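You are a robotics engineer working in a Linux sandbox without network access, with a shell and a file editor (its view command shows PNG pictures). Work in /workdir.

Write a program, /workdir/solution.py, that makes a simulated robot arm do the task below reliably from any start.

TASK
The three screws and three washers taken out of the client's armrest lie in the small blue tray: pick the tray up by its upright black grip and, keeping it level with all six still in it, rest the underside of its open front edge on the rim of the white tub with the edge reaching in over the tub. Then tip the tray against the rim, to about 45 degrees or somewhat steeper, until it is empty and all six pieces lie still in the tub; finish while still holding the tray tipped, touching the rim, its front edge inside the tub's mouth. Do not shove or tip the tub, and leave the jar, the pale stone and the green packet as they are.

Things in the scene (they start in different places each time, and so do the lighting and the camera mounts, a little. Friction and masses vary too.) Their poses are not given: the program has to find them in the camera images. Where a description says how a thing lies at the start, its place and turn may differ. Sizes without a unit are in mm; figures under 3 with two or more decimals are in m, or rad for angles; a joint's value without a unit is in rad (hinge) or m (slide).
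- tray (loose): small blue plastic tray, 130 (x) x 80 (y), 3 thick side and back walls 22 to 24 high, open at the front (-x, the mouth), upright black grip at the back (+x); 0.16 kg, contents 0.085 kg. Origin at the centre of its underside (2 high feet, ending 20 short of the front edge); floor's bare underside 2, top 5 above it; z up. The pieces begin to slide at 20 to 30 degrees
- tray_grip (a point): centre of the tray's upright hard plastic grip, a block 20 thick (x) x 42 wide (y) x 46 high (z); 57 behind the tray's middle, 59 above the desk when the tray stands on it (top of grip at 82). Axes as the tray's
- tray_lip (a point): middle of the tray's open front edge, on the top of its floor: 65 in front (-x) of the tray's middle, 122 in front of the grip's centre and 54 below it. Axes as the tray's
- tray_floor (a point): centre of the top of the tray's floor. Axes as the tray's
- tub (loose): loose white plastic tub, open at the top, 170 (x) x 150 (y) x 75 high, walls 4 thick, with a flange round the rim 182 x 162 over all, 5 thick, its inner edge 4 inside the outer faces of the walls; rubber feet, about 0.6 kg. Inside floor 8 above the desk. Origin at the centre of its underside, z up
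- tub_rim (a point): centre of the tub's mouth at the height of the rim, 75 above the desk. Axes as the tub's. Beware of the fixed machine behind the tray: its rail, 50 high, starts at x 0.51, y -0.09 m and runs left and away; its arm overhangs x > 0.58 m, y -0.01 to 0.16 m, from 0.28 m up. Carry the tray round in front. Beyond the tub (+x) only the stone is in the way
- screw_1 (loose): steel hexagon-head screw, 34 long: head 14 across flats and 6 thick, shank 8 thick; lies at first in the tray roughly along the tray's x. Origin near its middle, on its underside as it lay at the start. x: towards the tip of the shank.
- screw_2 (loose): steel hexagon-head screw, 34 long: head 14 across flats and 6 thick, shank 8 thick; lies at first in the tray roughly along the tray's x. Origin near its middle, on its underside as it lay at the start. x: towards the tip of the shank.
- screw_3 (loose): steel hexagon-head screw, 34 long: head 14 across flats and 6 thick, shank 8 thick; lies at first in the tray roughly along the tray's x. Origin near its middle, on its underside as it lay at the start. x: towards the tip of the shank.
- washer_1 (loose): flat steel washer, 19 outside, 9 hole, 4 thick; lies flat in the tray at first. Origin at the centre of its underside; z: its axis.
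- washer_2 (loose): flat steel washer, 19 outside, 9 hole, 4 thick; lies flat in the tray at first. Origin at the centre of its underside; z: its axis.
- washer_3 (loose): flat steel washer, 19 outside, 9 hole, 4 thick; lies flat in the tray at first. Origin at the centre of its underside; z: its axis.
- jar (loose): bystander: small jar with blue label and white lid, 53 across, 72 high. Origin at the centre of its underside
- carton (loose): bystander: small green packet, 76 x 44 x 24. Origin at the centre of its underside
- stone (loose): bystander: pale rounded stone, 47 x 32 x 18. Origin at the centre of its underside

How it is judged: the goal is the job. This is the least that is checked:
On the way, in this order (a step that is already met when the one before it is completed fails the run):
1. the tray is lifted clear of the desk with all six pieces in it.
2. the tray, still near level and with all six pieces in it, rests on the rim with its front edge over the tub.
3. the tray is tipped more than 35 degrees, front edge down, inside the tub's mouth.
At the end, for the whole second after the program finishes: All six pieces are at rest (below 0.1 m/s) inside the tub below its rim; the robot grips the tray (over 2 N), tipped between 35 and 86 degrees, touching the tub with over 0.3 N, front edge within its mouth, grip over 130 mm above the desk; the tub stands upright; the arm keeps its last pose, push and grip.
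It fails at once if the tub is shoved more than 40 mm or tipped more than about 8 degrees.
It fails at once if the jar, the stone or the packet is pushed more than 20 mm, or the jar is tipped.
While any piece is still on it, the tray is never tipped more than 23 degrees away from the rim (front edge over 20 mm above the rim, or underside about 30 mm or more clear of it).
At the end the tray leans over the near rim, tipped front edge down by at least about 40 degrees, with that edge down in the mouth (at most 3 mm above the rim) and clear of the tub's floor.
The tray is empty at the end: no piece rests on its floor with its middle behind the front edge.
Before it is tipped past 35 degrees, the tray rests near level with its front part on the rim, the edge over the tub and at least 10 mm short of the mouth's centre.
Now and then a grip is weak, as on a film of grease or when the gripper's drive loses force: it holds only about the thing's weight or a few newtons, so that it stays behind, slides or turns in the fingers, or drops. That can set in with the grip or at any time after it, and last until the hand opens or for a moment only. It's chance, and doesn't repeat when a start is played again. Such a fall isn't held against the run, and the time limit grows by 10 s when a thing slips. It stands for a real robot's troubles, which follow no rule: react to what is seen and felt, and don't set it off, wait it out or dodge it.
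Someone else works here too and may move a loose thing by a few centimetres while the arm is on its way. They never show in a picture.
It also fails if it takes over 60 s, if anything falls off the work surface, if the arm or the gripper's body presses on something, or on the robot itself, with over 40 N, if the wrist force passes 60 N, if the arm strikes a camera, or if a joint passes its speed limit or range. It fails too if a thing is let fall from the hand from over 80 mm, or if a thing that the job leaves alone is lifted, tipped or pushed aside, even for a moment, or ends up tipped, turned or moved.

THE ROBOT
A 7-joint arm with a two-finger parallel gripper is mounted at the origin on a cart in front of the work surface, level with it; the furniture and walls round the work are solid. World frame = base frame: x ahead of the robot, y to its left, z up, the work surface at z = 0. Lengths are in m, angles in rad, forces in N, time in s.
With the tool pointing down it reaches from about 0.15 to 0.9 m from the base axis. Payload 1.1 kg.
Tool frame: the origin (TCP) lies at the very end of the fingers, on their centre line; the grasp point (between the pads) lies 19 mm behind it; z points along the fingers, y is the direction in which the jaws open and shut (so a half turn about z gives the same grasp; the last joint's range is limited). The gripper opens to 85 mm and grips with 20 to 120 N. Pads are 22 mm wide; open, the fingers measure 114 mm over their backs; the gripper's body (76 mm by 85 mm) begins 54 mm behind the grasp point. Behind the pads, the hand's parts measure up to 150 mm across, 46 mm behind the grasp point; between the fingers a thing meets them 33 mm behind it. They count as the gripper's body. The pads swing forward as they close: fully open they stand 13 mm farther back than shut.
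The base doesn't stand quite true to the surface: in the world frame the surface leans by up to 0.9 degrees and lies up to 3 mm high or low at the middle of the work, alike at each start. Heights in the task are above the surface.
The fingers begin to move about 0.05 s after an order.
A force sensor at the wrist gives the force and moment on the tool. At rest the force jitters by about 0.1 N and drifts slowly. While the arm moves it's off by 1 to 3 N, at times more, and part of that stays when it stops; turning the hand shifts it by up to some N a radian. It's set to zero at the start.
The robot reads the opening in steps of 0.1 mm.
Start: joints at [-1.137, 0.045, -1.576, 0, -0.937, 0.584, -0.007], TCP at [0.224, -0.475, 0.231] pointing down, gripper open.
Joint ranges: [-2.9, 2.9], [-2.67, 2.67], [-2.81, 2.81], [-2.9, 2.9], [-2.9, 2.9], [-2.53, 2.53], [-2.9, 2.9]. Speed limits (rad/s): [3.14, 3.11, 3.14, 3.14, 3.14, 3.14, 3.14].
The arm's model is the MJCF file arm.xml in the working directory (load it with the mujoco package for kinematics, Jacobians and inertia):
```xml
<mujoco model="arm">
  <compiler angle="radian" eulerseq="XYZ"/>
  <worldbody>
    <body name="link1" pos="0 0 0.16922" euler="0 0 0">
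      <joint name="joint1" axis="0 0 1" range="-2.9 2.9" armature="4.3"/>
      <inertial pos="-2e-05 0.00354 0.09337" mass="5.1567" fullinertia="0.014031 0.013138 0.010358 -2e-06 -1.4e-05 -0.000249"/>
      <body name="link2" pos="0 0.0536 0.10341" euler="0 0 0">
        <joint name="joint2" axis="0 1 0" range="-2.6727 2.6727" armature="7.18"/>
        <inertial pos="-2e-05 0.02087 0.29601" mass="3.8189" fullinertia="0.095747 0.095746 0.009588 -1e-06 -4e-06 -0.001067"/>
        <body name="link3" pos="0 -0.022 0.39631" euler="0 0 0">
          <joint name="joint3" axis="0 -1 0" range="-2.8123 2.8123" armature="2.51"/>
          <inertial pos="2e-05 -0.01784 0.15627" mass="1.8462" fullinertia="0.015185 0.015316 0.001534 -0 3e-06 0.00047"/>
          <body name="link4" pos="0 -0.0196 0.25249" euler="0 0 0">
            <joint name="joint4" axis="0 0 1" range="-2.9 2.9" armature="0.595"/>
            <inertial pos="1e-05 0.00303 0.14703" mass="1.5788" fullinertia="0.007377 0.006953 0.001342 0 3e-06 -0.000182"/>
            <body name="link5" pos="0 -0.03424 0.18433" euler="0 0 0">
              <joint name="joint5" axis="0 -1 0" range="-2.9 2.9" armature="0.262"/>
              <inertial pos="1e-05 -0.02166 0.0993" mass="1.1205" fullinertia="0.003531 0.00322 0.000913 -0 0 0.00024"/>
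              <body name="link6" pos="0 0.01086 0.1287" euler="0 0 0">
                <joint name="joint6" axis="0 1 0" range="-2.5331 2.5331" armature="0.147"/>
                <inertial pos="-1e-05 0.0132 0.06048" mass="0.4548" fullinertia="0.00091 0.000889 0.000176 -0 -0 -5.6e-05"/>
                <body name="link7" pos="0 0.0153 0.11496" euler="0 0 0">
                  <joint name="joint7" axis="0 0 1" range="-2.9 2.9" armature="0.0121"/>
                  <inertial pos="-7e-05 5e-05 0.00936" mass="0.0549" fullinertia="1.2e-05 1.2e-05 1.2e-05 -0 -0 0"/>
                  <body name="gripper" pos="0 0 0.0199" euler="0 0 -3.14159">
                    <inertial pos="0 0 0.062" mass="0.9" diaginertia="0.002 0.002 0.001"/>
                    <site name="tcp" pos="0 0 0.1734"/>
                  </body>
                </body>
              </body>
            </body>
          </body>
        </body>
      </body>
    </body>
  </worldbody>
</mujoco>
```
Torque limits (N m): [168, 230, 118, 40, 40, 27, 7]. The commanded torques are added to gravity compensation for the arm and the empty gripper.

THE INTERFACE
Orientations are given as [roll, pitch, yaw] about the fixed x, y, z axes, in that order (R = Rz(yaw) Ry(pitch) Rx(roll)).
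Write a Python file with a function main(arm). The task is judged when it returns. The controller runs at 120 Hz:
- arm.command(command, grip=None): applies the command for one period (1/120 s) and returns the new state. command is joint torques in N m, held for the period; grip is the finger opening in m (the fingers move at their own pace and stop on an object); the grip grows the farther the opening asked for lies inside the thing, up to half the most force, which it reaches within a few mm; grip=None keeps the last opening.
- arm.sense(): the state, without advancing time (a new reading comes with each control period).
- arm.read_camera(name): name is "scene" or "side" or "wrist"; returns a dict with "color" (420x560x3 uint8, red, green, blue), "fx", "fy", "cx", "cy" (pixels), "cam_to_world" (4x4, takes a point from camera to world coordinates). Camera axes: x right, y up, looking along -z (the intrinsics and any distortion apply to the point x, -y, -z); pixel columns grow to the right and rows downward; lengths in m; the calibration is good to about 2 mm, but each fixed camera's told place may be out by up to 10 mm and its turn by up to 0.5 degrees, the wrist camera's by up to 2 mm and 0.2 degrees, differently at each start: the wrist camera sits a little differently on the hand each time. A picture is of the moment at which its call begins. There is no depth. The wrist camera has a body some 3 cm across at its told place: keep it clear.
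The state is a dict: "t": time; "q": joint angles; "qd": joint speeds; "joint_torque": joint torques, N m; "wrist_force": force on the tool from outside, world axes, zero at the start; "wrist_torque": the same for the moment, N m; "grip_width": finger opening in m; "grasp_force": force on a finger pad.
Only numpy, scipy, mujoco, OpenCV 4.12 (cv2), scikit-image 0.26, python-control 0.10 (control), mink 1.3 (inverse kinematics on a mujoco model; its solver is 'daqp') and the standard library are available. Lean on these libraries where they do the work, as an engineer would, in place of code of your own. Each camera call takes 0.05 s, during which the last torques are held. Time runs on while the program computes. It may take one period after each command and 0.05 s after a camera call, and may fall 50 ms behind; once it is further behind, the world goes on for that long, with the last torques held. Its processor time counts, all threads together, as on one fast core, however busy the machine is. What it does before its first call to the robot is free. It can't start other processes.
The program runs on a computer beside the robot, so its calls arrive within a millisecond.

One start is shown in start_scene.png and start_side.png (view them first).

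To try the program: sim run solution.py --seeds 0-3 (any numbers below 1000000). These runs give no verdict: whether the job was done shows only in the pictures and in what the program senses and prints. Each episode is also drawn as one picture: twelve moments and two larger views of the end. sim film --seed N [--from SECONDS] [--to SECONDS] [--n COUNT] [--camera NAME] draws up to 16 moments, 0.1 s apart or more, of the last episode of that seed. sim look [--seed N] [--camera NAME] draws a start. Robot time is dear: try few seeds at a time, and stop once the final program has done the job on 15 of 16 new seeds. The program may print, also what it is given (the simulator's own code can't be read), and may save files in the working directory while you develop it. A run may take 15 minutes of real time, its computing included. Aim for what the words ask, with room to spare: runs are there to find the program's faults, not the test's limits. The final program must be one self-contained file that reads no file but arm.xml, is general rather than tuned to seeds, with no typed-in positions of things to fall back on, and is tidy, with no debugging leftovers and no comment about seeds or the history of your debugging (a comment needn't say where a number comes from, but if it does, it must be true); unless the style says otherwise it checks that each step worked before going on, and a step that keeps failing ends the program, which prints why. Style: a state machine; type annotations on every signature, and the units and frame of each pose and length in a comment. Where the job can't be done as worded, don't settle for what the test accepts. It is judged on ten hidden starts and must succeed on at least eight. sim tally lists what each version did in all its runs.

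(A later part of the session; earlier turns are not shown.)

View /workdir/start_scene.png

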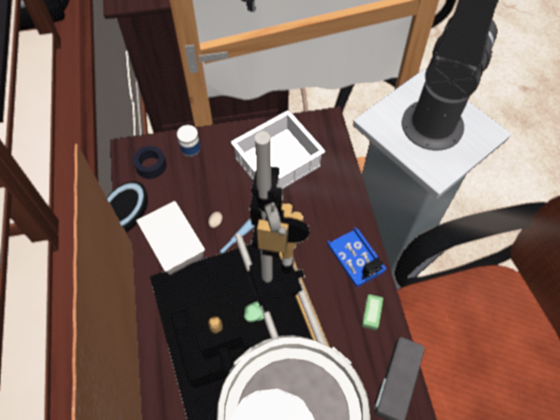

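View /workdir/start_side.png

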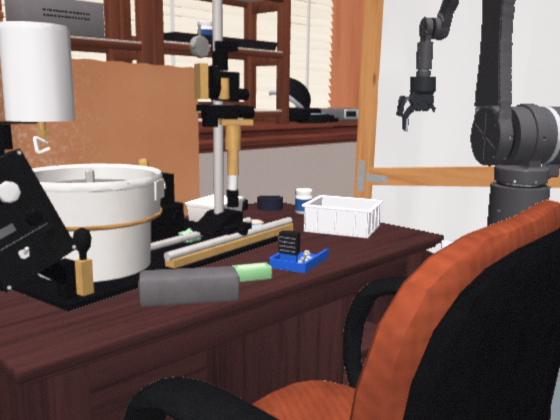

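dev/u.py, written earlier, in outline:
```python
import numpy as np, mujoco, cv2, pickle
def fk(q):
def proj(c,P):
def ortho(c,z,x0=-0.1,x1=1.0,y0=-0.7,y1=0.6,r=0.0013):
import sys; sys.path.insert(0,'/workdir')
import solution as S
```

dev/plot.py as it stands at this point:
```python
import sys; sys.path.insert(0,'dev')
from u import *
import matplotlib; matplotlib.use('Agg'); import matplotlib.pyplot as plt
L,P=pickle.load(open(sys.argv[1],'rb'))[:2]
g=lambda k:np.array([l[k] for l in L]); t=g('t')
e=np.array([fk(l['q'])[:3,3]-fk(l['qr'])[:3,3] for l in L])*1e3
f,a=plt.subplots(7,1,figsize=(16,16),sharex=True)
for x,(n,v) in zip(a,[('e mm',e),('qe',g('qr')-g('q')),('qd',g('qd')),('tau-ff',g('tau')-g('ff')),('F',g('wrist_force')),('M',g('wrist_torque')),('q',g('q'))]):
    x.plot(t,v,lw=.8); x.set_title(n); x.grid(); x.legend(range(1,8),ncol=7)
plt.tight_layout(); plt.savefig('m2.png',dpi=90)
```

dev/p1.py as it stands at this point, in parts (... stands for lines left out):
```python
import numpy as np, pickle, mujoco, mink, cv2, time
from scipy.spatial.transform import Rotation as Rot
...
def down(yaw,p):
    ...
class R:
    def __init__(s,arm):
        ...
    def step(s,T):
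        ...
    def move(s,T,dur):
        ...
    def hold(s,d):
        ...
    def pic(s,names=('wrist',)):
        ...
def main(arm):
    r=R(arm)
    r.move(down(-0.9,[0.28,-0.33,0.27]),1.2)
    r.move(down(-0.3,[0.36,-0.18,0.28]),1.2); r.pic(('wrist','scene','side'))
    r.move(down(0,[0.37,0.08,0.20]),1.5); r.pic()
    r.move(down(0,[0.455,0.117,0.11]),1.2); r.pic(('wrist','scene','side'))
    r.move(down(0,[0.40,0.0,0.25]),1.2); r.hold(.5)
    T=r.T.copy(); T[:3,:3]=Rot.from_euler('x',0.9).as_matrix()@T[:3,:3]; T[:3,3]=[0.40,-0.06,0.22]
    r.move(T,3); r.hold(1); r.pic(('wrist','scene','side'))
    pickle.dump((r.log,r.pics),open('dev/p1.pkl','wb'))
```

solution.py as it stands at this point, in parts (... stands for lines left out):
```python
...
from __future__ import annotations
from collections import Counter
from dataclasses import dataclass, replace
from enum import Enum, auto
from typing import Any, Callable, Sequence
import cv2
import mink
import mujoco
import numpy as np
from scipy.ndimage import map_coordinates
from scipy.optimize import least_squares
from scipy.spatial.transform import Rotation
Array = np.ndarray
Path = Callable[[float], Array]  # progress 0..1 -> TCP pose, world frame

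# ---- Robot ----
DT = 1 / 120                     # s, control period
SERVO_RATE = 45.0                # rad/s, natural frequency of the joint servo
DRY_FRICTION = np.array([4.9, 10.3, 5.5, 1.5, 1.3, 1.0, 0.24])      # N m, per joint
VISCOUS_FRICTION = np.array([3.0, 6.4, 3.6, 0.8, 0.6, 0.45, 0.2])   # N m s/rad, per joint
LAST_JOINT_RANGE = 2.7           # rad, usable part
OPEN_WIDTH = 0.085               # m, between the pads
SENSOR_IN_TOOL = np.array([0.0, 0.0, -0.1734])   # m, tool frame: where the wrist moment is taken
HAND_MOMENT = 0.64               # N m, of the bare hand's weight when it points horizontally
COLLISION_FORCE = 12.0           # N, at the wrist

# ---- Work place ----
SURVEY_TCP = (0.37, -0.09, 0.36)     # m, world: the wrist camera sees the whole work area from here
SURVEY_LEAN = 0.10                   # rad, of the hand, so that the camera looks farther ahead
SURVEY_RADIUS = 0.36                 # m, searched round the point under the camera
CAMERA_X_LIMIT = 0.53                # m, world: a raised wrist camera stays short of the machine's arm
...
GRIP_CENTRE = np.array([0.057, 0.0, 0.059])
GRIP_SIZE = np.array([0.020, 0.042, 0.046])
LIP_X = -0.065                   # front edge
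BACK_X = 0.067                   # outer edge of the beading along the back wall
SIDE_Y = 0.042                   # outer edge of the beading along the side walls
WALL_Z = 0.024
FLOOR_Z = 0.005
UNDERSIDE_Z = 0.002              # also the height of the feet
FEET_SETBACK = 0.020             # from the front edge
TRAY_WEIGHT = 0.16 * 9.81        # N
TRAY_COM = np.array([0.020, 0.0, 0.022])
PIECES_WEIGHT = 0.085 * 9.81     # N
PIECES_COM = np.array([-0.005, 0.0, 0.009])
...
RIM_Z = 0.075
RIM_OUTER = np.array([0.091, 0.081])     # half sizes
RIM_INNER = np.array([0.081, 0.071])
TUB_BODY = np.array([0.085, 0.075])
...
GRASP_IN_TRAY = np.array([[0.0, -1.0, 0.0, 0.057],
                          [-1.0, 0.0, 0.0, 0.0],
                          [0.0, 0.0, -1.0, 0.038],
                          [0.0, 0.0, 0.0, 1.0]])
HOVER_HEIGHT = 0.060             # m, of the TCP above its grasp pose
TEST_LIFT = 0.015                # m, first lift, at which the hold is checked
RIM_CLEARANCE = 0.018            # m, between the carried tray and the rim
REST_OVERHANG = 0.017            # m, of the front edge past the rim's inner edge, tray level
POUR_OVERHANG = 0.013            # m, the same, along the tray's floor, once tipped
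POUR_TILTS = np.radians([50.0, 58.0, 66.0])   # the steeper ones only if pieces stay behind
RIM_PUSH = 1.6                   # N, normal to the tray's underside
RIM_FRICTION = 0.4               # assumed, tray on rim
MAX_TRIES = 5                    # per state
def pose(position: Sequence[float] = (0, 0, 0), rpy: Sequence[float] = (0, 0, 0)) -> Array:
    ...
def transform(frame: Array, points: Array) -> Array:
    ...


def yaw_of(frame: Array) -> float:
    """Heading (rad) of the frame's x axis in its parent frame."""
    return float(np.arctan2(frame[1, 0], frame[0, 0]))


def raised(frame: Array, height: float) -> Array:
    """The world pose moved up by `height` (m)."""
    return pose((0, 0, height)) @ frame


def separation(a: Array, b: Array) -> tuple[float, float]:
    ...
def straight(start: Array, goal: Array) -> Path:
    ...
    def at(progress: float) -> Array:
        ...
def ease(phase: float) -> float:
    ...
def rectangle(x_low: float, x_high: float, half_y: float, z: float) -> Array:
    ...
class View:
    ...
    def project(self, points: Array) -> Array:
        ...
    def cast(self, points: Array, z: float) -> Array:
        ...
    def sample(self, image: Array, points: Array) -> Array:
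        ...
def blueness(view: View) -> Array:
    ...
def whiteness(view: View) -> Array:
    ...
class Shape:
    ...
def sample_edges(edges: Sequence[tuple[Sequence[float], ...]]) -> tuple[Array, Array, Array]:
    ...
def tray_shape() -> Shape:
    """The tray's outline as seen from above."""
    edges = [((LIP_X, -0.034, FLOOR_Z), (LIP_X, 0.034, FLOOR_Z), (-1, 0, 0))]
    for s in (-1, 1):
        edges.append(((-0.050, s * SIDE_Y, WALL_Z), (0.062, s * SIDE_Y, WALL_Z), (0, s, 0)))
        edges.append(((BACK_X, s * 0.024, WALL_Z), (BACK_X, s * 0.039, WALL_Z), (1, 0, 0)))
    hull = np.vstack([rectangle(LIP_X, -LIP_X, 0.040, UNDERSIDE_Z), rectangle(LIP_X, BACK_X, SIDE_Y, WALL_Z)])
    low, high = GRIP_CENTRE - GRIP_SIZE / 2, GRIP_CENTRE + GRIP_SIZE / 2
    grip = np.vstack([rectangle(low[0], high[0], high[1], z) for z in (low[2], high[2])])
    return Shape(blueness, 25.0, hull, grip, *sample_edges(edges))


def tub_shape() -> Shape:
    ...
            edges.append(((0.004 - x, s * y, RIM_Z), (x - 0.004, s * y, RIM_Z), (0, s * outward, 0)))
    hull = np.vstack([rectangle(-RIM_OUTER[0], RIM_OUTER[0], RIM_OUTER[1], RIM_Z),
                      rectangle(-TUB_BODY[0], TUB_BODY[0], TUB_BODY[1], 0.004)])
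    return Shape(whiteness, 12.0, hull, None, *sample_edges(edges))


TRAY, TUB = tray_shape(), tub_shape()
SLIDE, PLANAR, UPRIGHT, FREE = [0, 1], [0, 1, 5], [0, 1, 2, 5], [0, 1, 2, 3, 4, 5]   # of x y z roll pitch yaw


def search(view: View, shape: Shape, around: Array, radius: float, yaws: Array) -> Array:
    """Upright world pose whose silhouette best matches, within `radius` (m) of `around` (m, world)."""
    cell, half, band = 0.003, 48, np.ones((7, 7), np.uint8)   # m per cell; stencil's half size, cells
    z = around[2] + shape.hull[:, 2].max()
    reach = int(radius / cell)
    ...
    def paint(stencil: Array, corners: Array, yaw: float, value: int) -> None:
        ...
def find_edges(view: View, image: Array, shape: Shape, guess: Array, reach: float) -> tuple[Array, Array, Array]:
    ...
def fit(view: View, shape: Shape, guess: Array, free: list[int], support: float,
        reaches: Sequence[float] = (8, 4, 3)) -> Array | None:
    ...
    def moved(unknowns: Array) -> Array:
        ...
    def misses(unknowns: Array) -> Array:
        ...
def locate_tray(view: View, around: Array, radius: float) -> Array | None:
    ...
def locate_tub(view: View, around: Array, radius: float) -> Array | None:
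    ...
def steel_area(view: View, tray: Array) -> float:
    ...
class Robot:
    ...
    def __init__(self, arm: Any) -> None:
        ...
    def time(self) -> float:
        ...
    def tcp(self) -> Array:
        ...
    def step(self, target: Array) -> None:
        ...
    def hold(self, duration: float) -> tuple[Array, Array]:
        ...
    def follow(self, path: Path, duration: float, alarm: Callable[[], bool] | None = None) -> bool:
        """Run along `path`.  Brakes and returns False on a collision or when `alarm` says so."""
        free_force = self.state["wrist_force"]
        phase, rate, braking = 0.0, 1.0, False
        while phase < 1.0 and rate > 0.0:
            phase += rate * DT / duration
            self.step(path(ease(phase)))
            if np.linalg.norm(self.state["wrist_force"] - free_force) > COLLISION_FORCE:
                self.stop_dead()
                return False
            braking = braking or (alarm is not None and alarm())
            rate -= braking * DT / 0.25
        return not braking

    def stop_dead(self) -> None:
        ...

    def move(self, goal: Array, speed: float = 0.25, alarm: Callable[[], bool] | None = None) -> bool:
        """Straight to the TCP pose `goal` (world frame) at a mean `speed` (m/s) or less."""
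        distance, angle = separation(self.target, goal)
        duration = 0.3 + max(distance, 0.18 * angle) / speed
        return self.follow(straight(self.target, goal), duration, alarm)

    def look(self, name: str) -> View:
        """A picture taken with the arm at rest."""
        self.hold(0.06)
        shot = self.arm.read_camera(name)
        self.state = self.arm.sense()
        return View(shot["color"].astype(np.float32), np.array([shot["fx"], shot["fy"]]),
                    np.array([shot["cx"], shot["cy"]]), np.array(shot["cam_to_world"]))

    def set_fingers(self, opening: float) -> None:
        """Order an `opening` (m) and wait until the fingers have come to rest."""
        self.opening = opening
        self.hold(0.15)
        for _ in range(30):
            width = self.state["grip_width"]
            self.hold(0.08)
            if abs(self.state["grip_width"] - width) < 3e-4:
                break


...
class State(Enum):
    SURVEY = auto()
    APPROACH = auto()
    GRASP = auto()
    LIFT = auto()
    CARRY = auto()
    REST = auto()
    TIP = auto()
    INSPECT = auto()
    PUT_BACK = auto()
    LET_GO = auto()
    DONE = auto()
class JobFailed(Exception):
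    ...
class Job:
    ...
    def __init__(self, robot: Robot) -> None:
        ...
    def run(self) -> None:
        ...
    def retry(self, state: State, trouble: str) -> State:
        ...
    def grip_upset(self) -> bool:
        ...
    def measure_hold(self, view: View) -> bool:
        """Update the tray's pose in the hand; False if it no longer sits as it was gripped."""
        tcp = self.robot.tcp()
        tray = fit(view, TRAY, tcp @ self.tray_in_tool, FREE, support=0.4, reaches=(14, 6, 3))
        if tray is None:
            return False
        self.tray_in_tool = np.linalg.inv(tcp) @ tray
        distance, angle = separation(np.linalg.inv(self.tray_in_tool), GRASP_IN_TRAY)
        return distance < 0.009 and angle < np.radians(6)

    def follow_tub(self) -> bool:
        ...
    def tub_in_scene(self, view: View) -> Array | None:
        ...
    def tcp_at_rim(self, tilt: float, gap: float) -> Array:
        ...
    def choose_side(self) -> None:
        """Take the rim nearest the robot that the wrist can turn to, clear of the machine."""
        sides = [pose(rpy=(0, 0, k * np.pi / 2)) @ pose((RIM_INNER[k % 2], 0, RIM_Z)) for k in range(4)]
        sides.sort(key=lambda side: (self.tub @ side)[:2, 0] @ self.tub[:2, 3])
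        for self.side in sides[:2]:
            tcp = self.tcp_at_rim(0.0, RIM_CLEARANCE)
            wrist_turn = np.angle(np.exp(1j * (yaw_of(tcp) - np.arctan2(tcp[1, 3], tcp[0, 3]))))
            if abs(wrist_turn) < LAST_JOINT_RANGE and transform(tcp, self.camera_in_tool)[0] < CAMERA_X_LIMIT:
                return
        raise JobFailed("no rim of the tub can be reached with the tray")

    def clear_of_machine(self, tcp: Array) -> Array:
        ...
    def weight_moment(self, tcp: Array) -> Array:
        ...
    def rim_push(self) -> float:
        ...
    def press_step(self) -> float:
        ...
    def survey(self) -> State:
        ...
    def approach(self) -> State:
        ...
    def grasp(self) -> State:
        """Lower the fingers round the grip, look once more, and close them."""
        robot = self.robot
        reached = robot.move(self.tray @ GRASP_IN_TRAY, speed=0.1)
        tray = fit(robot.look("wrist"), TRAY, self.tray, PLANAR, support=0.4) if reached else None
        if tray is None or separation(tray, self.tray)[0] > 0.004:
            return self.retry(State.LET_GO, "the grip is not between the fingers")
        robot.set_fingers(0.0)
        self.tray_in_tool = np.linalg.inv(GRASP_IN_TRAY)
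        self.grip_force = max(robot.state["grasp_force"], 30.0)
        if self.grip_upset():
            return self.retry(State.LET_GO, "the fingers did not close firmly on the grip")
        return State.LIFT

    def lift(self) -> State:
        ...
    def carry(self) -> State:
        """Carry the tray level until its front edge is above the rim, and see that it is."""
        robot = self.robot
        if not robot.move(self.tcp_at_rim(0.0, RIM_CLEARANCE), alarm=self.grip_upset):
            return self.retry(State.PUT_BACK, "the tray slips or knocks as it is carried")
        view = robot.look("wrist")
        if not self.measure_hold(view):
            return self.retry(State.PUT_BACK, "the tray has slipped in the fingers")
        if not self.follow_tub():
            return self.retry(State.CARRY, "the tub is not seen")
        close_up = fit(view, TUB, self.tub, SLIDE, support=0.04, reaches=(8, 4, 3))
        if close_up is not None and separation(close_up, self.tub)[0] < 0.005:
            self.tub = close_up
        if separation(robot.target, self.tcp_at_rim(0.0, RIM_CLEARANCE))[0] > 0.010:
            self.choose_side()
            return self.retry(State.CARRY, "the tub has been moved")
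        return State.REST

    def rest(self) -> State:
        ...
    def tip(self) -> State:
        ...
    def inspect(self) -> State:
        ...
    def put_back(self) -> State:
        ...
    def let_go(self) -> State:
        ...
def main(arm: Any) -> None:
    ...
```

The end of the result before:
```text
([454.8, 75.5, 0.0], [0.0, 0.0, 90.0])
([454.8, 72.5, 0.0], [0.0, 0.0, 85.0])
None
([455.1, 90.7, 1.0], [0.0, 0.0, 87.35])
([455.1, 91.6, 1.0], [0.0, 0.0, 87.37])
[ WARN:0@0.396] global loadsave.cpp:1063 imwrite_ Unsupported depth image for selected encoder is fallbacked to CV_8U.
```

```bash
cd /workdir; python - <<'E'
s=open('solution.py').read()
s=s.replace("rectangle(LIP_X, -LIP_X, 0.040, UNDERSIDE_Z), rectangle(LIP_X, BACK_X, SIDE_Y, WALL_Z)","rectangle(LIP_X, -LIP_X, 0.040, FLOOR_Z), rectangle(-0.050, BACK_X, SIDE_Y, WALL_Z)")
s=s.replace("""        duration = 0.3 + max(distance, 0.18 * angle) / speed
""","""        swing = abs(bearing_of(goal) - bearing_of(self.target))   # the last joint turns by this too
        duration = 0.3 + max(distance / speed, (angle + swing) / TURN_RATE)
""")
s=s.replace("""def raised(""",'''def bearing_of(frame: Array) -> float:
    """Direction (rad) from the robot's base to the origin of a world pose."""
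    return float(np.arctan2(frame[1, 3], frame[0, 3]))


def raised(''')
s=s.replace("np.arctan2(tcp[1, 3], tcp[0, 3])","bearing_of(tcp)")
s=s.replace("LAST_JOINT_RANGE = 2.7 ","TURN_RATE = 1.25                 # rad/s, mean, of the last joint\nLAST_JOINT_RANGE = 2.7 ")
open('solution.py','w').write(s)
E
python dev/off.py | grep side
python - <<'E'
import sys,time; sys.path.insert(0,'dev')
from u import *
L,P=pickle.load(open('dev/p1.pkl','rb'))
for i in (0,3,4):
    v=V(P[i]); b=S.locate_tray(v,v.camera[:3,3]*(1,1,0),.36); print(sh(b),S.steel_area(v,b)*1e6)
E
cat > dev/rec_tail.py <<'E'


# ---------------- development recorder ----------------
import pickle as _pickle, os as _os, time as _time
_main = main
class _Rec:
    def __init__(s, arm): s.arm=arm; s.L=[]; s.P=[]; s.job=None; s.last=arm.sense()
    def sense(s): s.last=s.arm.sense(); return s.last
    def command(s, tau, grip=None):
        j=s.job; e={}
        if j: e=dict(qr=j.robot.reference.q.copy(), tilt=j.tilt, gap=j.gap, push=s.push)
        s.last=s.arm.command(tau, grip); s.L.append(dict(s.last, tau=tau, **e)); return s.last
    def read_camera(s, n):
        c=s.arm.read_camera(n); j=s.job
        s.P.append(dict(c, name=n, q=s.last['q'], t=s.last['t'], tub=j.tub, tray=j.tray, hold=j.tray_in_tool, corr=j.scene_correction)); return c
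def main(arm):
    r=_Rec(arm); r.push=0.; init=Job.__init__; rp=Job.rim_push
    def i2(self, robot): init(self, robot); r.job=self
    def p2(self): r.push=rp(self); return r.push
    Job.__init__=i2; Job.rim_push=p2
    try:
        _main(r)
        if _EXTRA: _EXTRA(r)
    finally:
        Job.__init__=init; Job.rim_push=rp
        name=f'dev/logs/{_time.time_ns()%10**13}.pkl'; _pickle.dump((r.L,r.P),open(name,'wb')); print('log',name)
def _liftoff(r):
    "hold as at the end, then back off the rim: the change in the readings is the true contact load"
    j=r.job; rb=j.robot
    if j.tilt<.6: return
    rb.hold(.8); f0,m0=rb.hold(.2); p0=j.rim_push(); g=j.gap
    rb.follow(lambda u:j.tcp_at_rim(j.tilt,g+.004*u),1.); f1,m1=rb.hold(.3)
    R=(rb.tcp()@j.tray_in_tool)[:3,:3]
    print('liftoff dF(tray)',np.round((f0-f1)@R,2),'dM',np.round((m0-m1)@R,3),'push',round(p0,2),'free',round(j.rim_push(),2),'gap',round(g*1e3,2))
_EXTRA=_liftoff
E
mkdir -p dev/logs; cat solution.py dev/rec_tail.py > dev/rec.py; sim run dev/rec.py --seeds 1
```

```text
side 160 err 0.4161472738964851 0.1684013144446659 0.02363774204869858 vmax 2.0139288283025905 ms/step 0.29137425593177424
side 142 err 0.15556965350134214 0.10120222357879582 0.037193461066691 vmax 1.2439632491875157 ms/step 0.28397729960410434
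side -160 err 0.8159727657428861 0.6478309557630485 0.026410347784015107 vmax 2.1849286534065633 ms/step 0.28300914871558713
side 108 err 0.4205209854485338 0.2641869303798244 0.03748296906995975 vmax 1.2523679944874893 ms/step 0.29491764835675344
side 142 err 0.4146529562872571 0.23730925041209955 0.030769441024939857 vmax 1.810699408424184 ms/step 0.3001960331961613
([453.7, 63.4, -1.7], [0.0, 0.0, 87.47]) 1718.0
([453.6, 61.0, -0.7], [0.0, 0.0, 87.52]) 1509.0
([453.7, 61.2, 0.9], [0.0, 0.0, 87.4]) 1728.0
seed 1: ran (7.28 s, 0.12 s of it while the program computed)
  peaks (forces smoothed over 0.04 s; joint_speed as a share of its limit): {'wrist_N': 12.29, 'joint_speed': 0.29}
  printed:
      0.0 s  SURVEY
      2.1 s  APPROACH
      4.0 s  GRASP
      5.8 s  LIFT
      6.0 s    the tray slips as it is lifted
      6.0 s  PUT_BACK
    Stopped: put back.
    log dev/logs/5024859468816.pkl
seed 1 drawn, picture: /workdir/pics/film_3_1.png
1 run
```

```bash
cd /workdir; cat > dev/plot.py <<'E'
import sys,glob,os; sys.path.insert(0,'dev')
from u import *
import matplotlib; matplotlib.use('Agg'); import matplotlib.pyplot as plt
fn=sys.argv[1] if sys.argv[1]!='last' else max(glob.glob('dev/logs/*'),key=os.path.getmtime)
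L,P=pickle.load(open(fn,'rb'))
t0,t1=(float(sys.argv[2]),float(sys.argv[3])) if len(sys.argv)>2 else (0,99)
L=[l for l in L if t0<=l['t']<=t1 and 'qr' in l]
g=lambda k:np.array([l[k] for l in L]); t=g('t')
e=np.array([fk(l['q'])[:3,3]-fk(l['qr'])[:3,3] for l in L])*1e3
z=np.array([fk(l['q'])[2,3] for l in L])*1e3
rows=[('e mm',e),('tcp z',z),('tau',g('tau')),('F',g('wrist_force')),('M',g('wrist_torque')),('grip w mm, N',np.c_[g('grip_width')*1e3,g('grasp_force')]),('push, gap mm, tilt/10deg',np.c_[g('push'),g('gap')*1e3,g('tilt')*5.73])]
f,a=plt.subplots(len(rows),1,figsize=(16,15),sharex=True)
for x,(n,v) in zip(a,rows):
    x.plot(t,v,lw=.8); x.set_title(n); x.grid()
plt.tight_layout(); plt.savefig('m2.png',dpi=85)
im=[]
for p in P:
    if not t0<=p['t']<=t1: continue
    i=p['color'][...,::-1].copy(); cv2.putText(i,f"{p['t']:.2f}",(5,20),0,.7,(0,255,255),2); im.append(i)
im=im[:12]; im+=[im[0]*0]*(-len(im)%3)
cv2.imwrite('m.png',np.vstack([np.hstack(im[i:i+3]) for i in range(0,len(im),3)]))
E
python dev/plot.py last
```

View /workdir/m.png

View /workdir/m2.png

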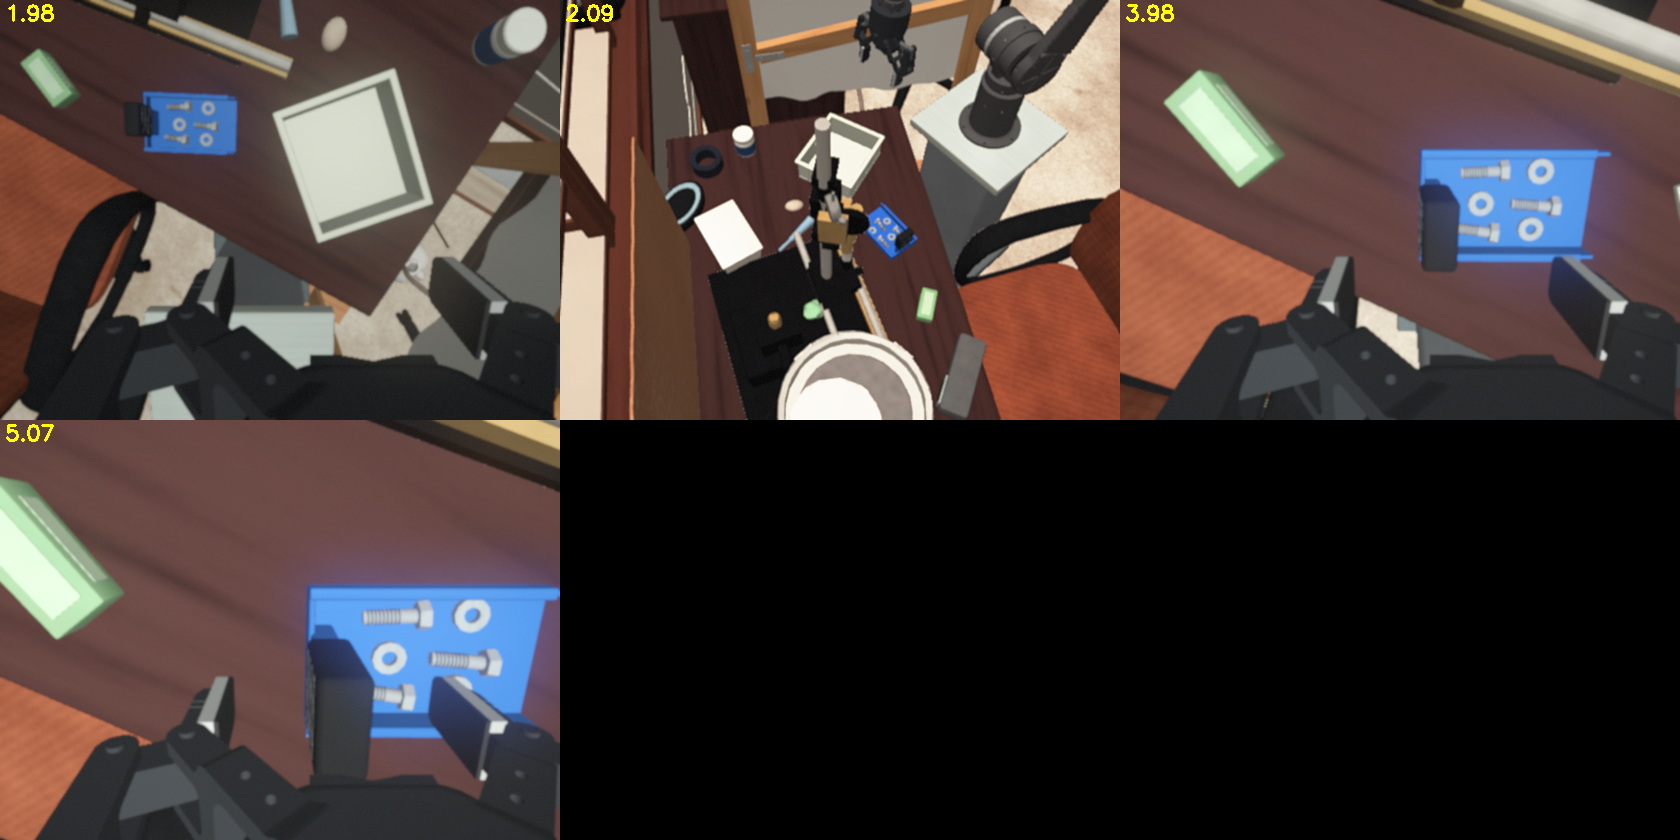

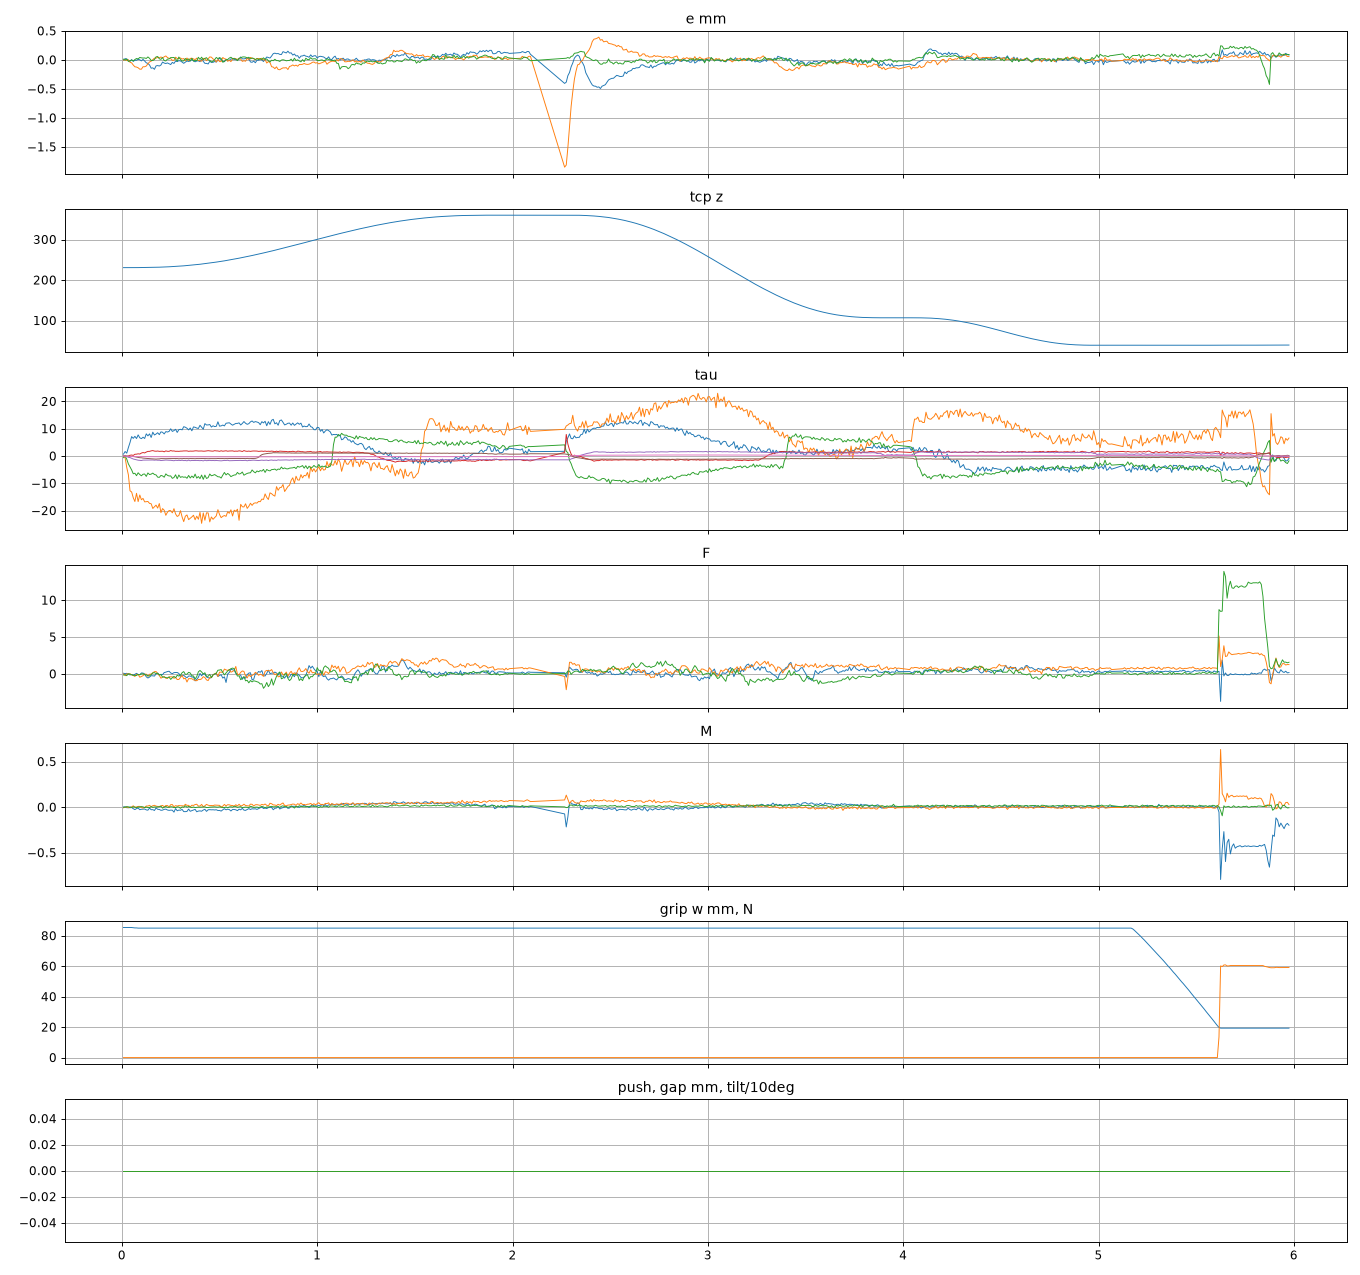

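```bash
cd /workdir; python - <<'E'
s=open('solution.py').read()
s=s.replace("""        free_force = self.state["wrist_force"]
""","""        limit = max(COLLISION_FORCE, np.linalg.norm(self.state["wrist_force"]) + 6.0)
""")
s=s.replace("""np.linalg.norm(self.state["wrist_force"] - free_force) > COLLISION_FORCE""","""np.linalg.norm(self.state["wrist_force"]) > limit""")
s=s.replace('''        self.hold(0.06)
        shot''','''        self.hold(0.06)
        self.relax()
        shot''')
s=s.replace('''    def look(self, name''','''    def relax(self) -> None:
        """Leave the arm to its joints' friction, which holds it stiller than a frozen servo torque."""
        self.integral[:] = 0.0
        self.state = self.arm.command(np.zeros(7), self.opening)

    def look(self, name''')
s=s.replace('''    def set_fingers(self, opening: float) -> None:
        """Order an `opening` (m) and wait until the fingers have come to rest."""
        self.opening = opening
        self.hold(0.15)
''','''    def set_fingers(self, opening: float, speed: float = 1.0) -> None:
        """Run the fingers to `opening` (m) at `speed` (m/s) or less, and wait until they rest."""
        steps = int(abs(opening - self.opening) / (speed * DT)) + 2
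        for self.opening in np.linspace(self.opening, opening, steps).tolist():
            self.step(self.target)
        self.hold(0.08)
''')
s=s.replace("""        robot.set_fingers(0.0)
""","""        robot.set_fingers(GRIP_SIZE[0] + 0.008)
        robot.set_fingers(GRIP_SIZE[0] - 0.010, speed=0.04)
""")
open('solution.py','w').write(s)
E
cat solution.py dev/rec_tail.py > dev/rec.py; sim run dev/rec.py --seeds 1; python dev/plot.py last 5 99
```

View /workdir/m.png

View /workdir/m2.png

```text
seed 1: ran (8.34 s, 0.13 s of it while the program computed)
  peaks (forces smoothed over 0.04 s; joint_speed as a share of its limit): {'wrist_N': 19.15, 'joint_speed': 0.29}
  printed:
      0.0 s  SURVEY
      2.2 s  APPROACH
      4.1 s  GRASP
      6.4 s  LIFT
      7.0 s    the tray slips as it is lifted
      7.0 s  PUT_BACK
    Stopped: put back.
    log dev/logs/5068319595431.pkl
seed 1 drawn, picture: /workdir/pics/film_4_1.png
1 run
```

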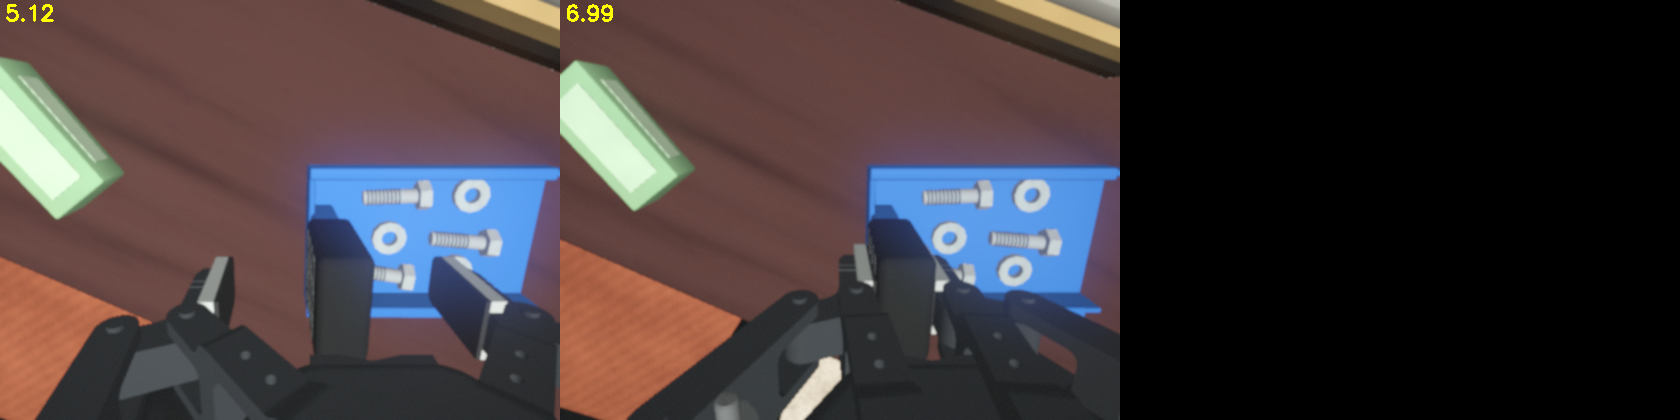

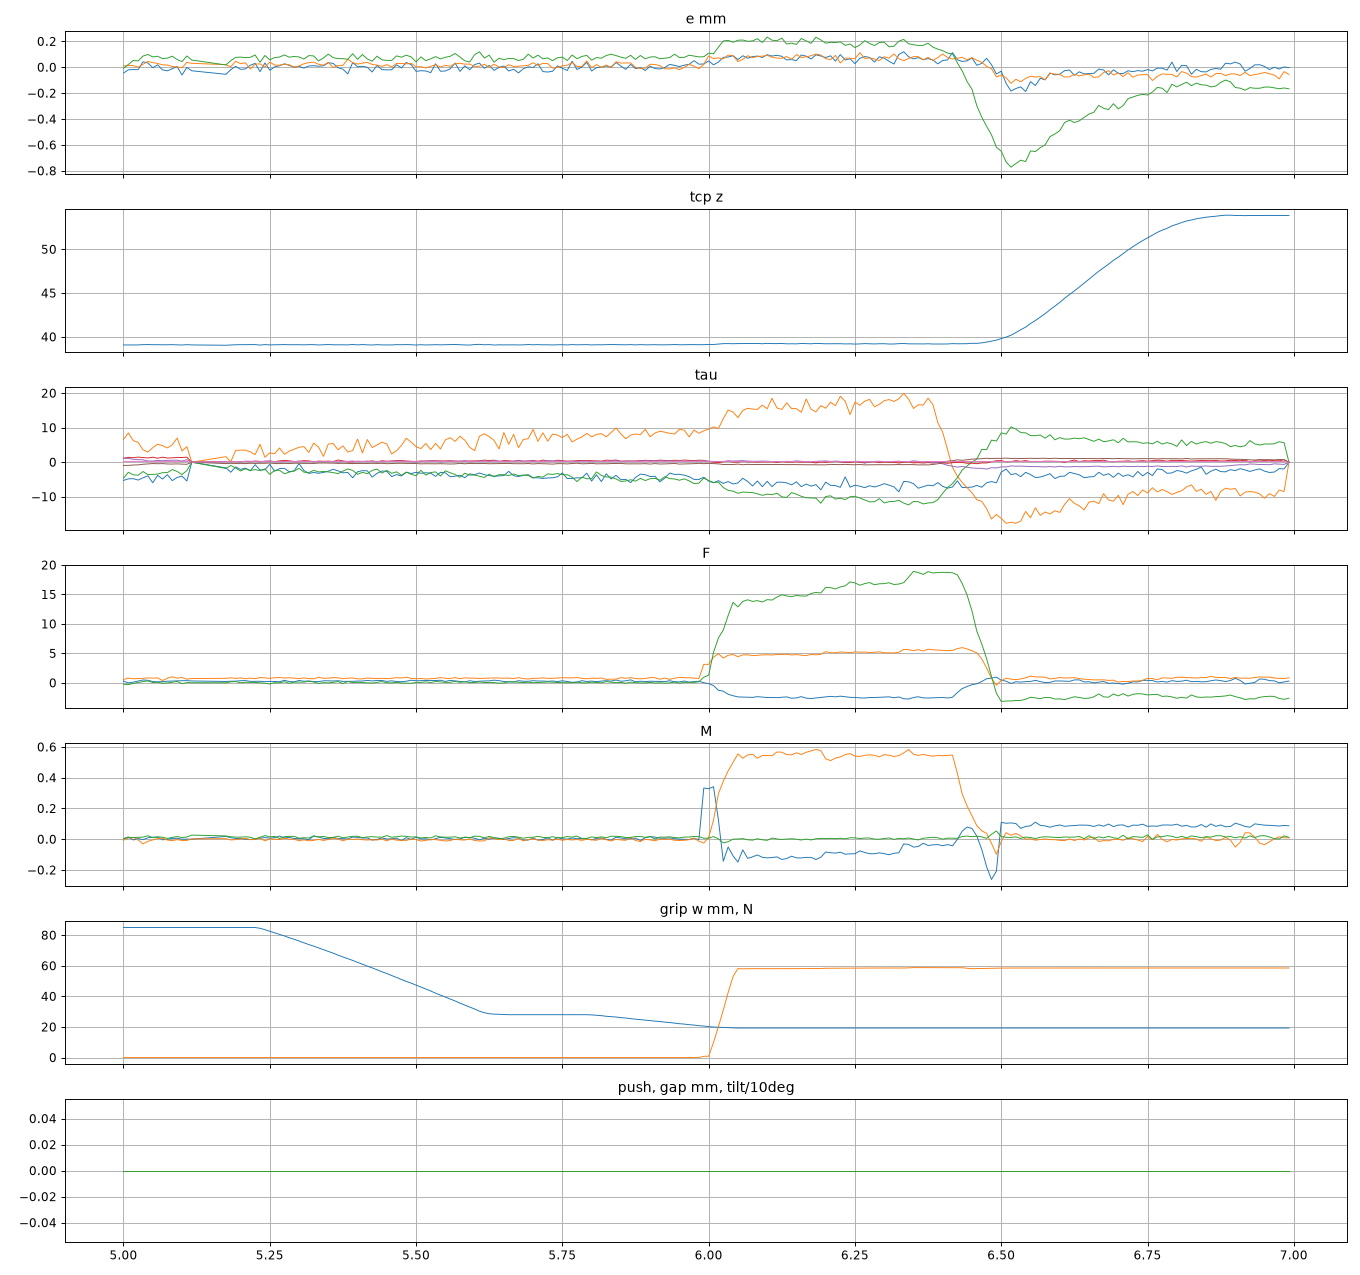

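```bash
cd /workdir; python - <<'E'
import sys,time; sys.path.insert(0,'dev')
from u import *
L,P=pickle.load(open('dev/logs/5068319595431.pkl','rb'))
for p in P[-2:]:
  v=V(p); T=fk(p['q']); g=T@np.linalg.inv(S.GRASP_IN_TRAY)
  for free in ([0,1,2],[0,1,2,3],[0,1,2,3,4],[0,1,2,3,5]):
    f=S.fit(v,S.TRAY,g,free,.3,(14,6,3)); print(free,None if f is None else sh(np.linalg.inv(g)@f))
  pts,_,_=S.find_edges(v,S.blueness(v),S.TRAY,g,4); print(len(pts),len(S.TRAY.edge_points))
for dz,r in((.005,0),(.01,.05),(.015,0),(-.005,.08)):
    f=S.fit(v,S.TRAY,g@S.pose((0,0,dz),(r,0,0)),[0,1,2,3],.35,(20,8,4,3)); print(dz,None if f is None else sh(np.linalg.inv(g)@f))
E
```

```text
[0, 1, 2] ([0.6, -1.2, 1.0], [-0.0, 0.0, -0.0])
[0, 1, 2, 3] ([0.4, -0.7, 0.7], [0.93, 0.0, 0.0])
[0, 1, 2, 3, 4] ([0.6, -1.1, 1.4], [0.43, -0.44, 0.0])
[0, 1, 2, 3, 5] ([0.5, -0.7, 0.8], [0.94, 0.0, -0.15])
85 111
[0, 1, 2] ([0.1, -1.1, -0.4], [-0.0, 0.0, -0.0])
[0, 1, 2, 3] ([0.1, -0.9, -0.4], [0.31, 0.0, -0.0])
[0, 1, 2, 3, 4] ([0.0, -0.9, -0.6], [0.26, 0.12, 0.01])
[0, 1, 2, 3, 5] ([0.1, -0.9, -0.4], [0.31, -0.0, -0.0])
66 111
0.005 ([0.1, -0.9, -0.4], [0.27, 0.0, -0.0])
0.01 ([0.1, -0.9, -0.3], [0.27, 0.0, 0.0])
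0.015 ([0.1, -0.9, -0.4], [0.24, 0.0, 0.0])
-0.005 ([0.1, -0.9, -0.4], [0.28, 0.0, -0.0])
```

```bash
cd /workdir; python - <<'E'
s=open('solution.py').read()
s=s.replace("""SLIDE, PLANAR, UPRIGHT, FREE = [0, 1], [0, 1, 5], [0, 1, 2, 5], [0, 1, 2, 3, 4, 5]   # of x y z roll pitch yaw
""","""# Coordinates left free in a fit, of x, y, z, roll, pitch, yaw in the thing's frame.
SLIDING, PLANAR, UPRIGHT, PINCHED = [0, 1], [0, 1, 5], [0, 1, 2, 5], [0, 1, 2, 3]
""")
s=s.replace("FREE, support=0.4, reaches=(14, 6, 3)","PINCHED, support=0.35, reaches=(20, 8, 4, 3)").replace("self.tub, SLIDE,","self.tub, SLIDING,")
s=s.replace('''        """Run the fingers to `opening` (m) at `speed` (m/s) or less, and wait until they rest."""
        steps = int(abs(opening - self.opening) / (speed * DT)) + 2
        for self.opening in np.linspace(self.opening, opening, steps).tolist():
            self.step(self.target)
''','''        """Run the fingers to `opening` (m) at `speed` (m/s) or less, and wait until they rest.

        The pads swing forward as they close, so the hand gives way upwards when it feels the desk.
        """
        steps = int(abs(opening - self.opening) / (speed * DT)) + 2
        for self.opening in np.linspace(self.opening, opening, steps).tolist():
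            self.step(raised(self.target, 4e-4 * np.clip(self.state["wrist_force"][2] - 4.0, 0, 15) * DT))
''')
open('solution.py','w').write(s)
E
cat solution.py dev/rec_tail.py > dev/rec.py; sim run dev/rec.py --seeds 1; python dev/plot.py last 5.5 99
```

View /workdir/m.png

View /workdir/m2.png

```text
seed 1: ran (22.11 s, 0.18 s of it while the program computed)
  peaks (forces smoothed over 0.04 s; joint_speed as a share of its limit): {'wrist_N': 12.63, 'joint_speed': 0.67}
  printed:
      0.0 s  SURVEY
      2.2 s  APPROACH
      4.1 s  GRASP
      6.4 s  LIFT
      8.1 s  CARRY
     11.0 s  REST
     14.7 s  TIP
     19.2 s  INSPECT
    steel 7.5e-05
    Done: the tray is empty and leans on the rim.
    liftoff dF(tray) [0.71 0.08 0.97] dM [ 0.026 -0.026 -0.014] push 1.61 free 1.76 gap -1.01
    log dev/logs/5129864451392.pkl
seed 1 drawn, picture: /workdir/pics/film_5_1.png
1 run
```

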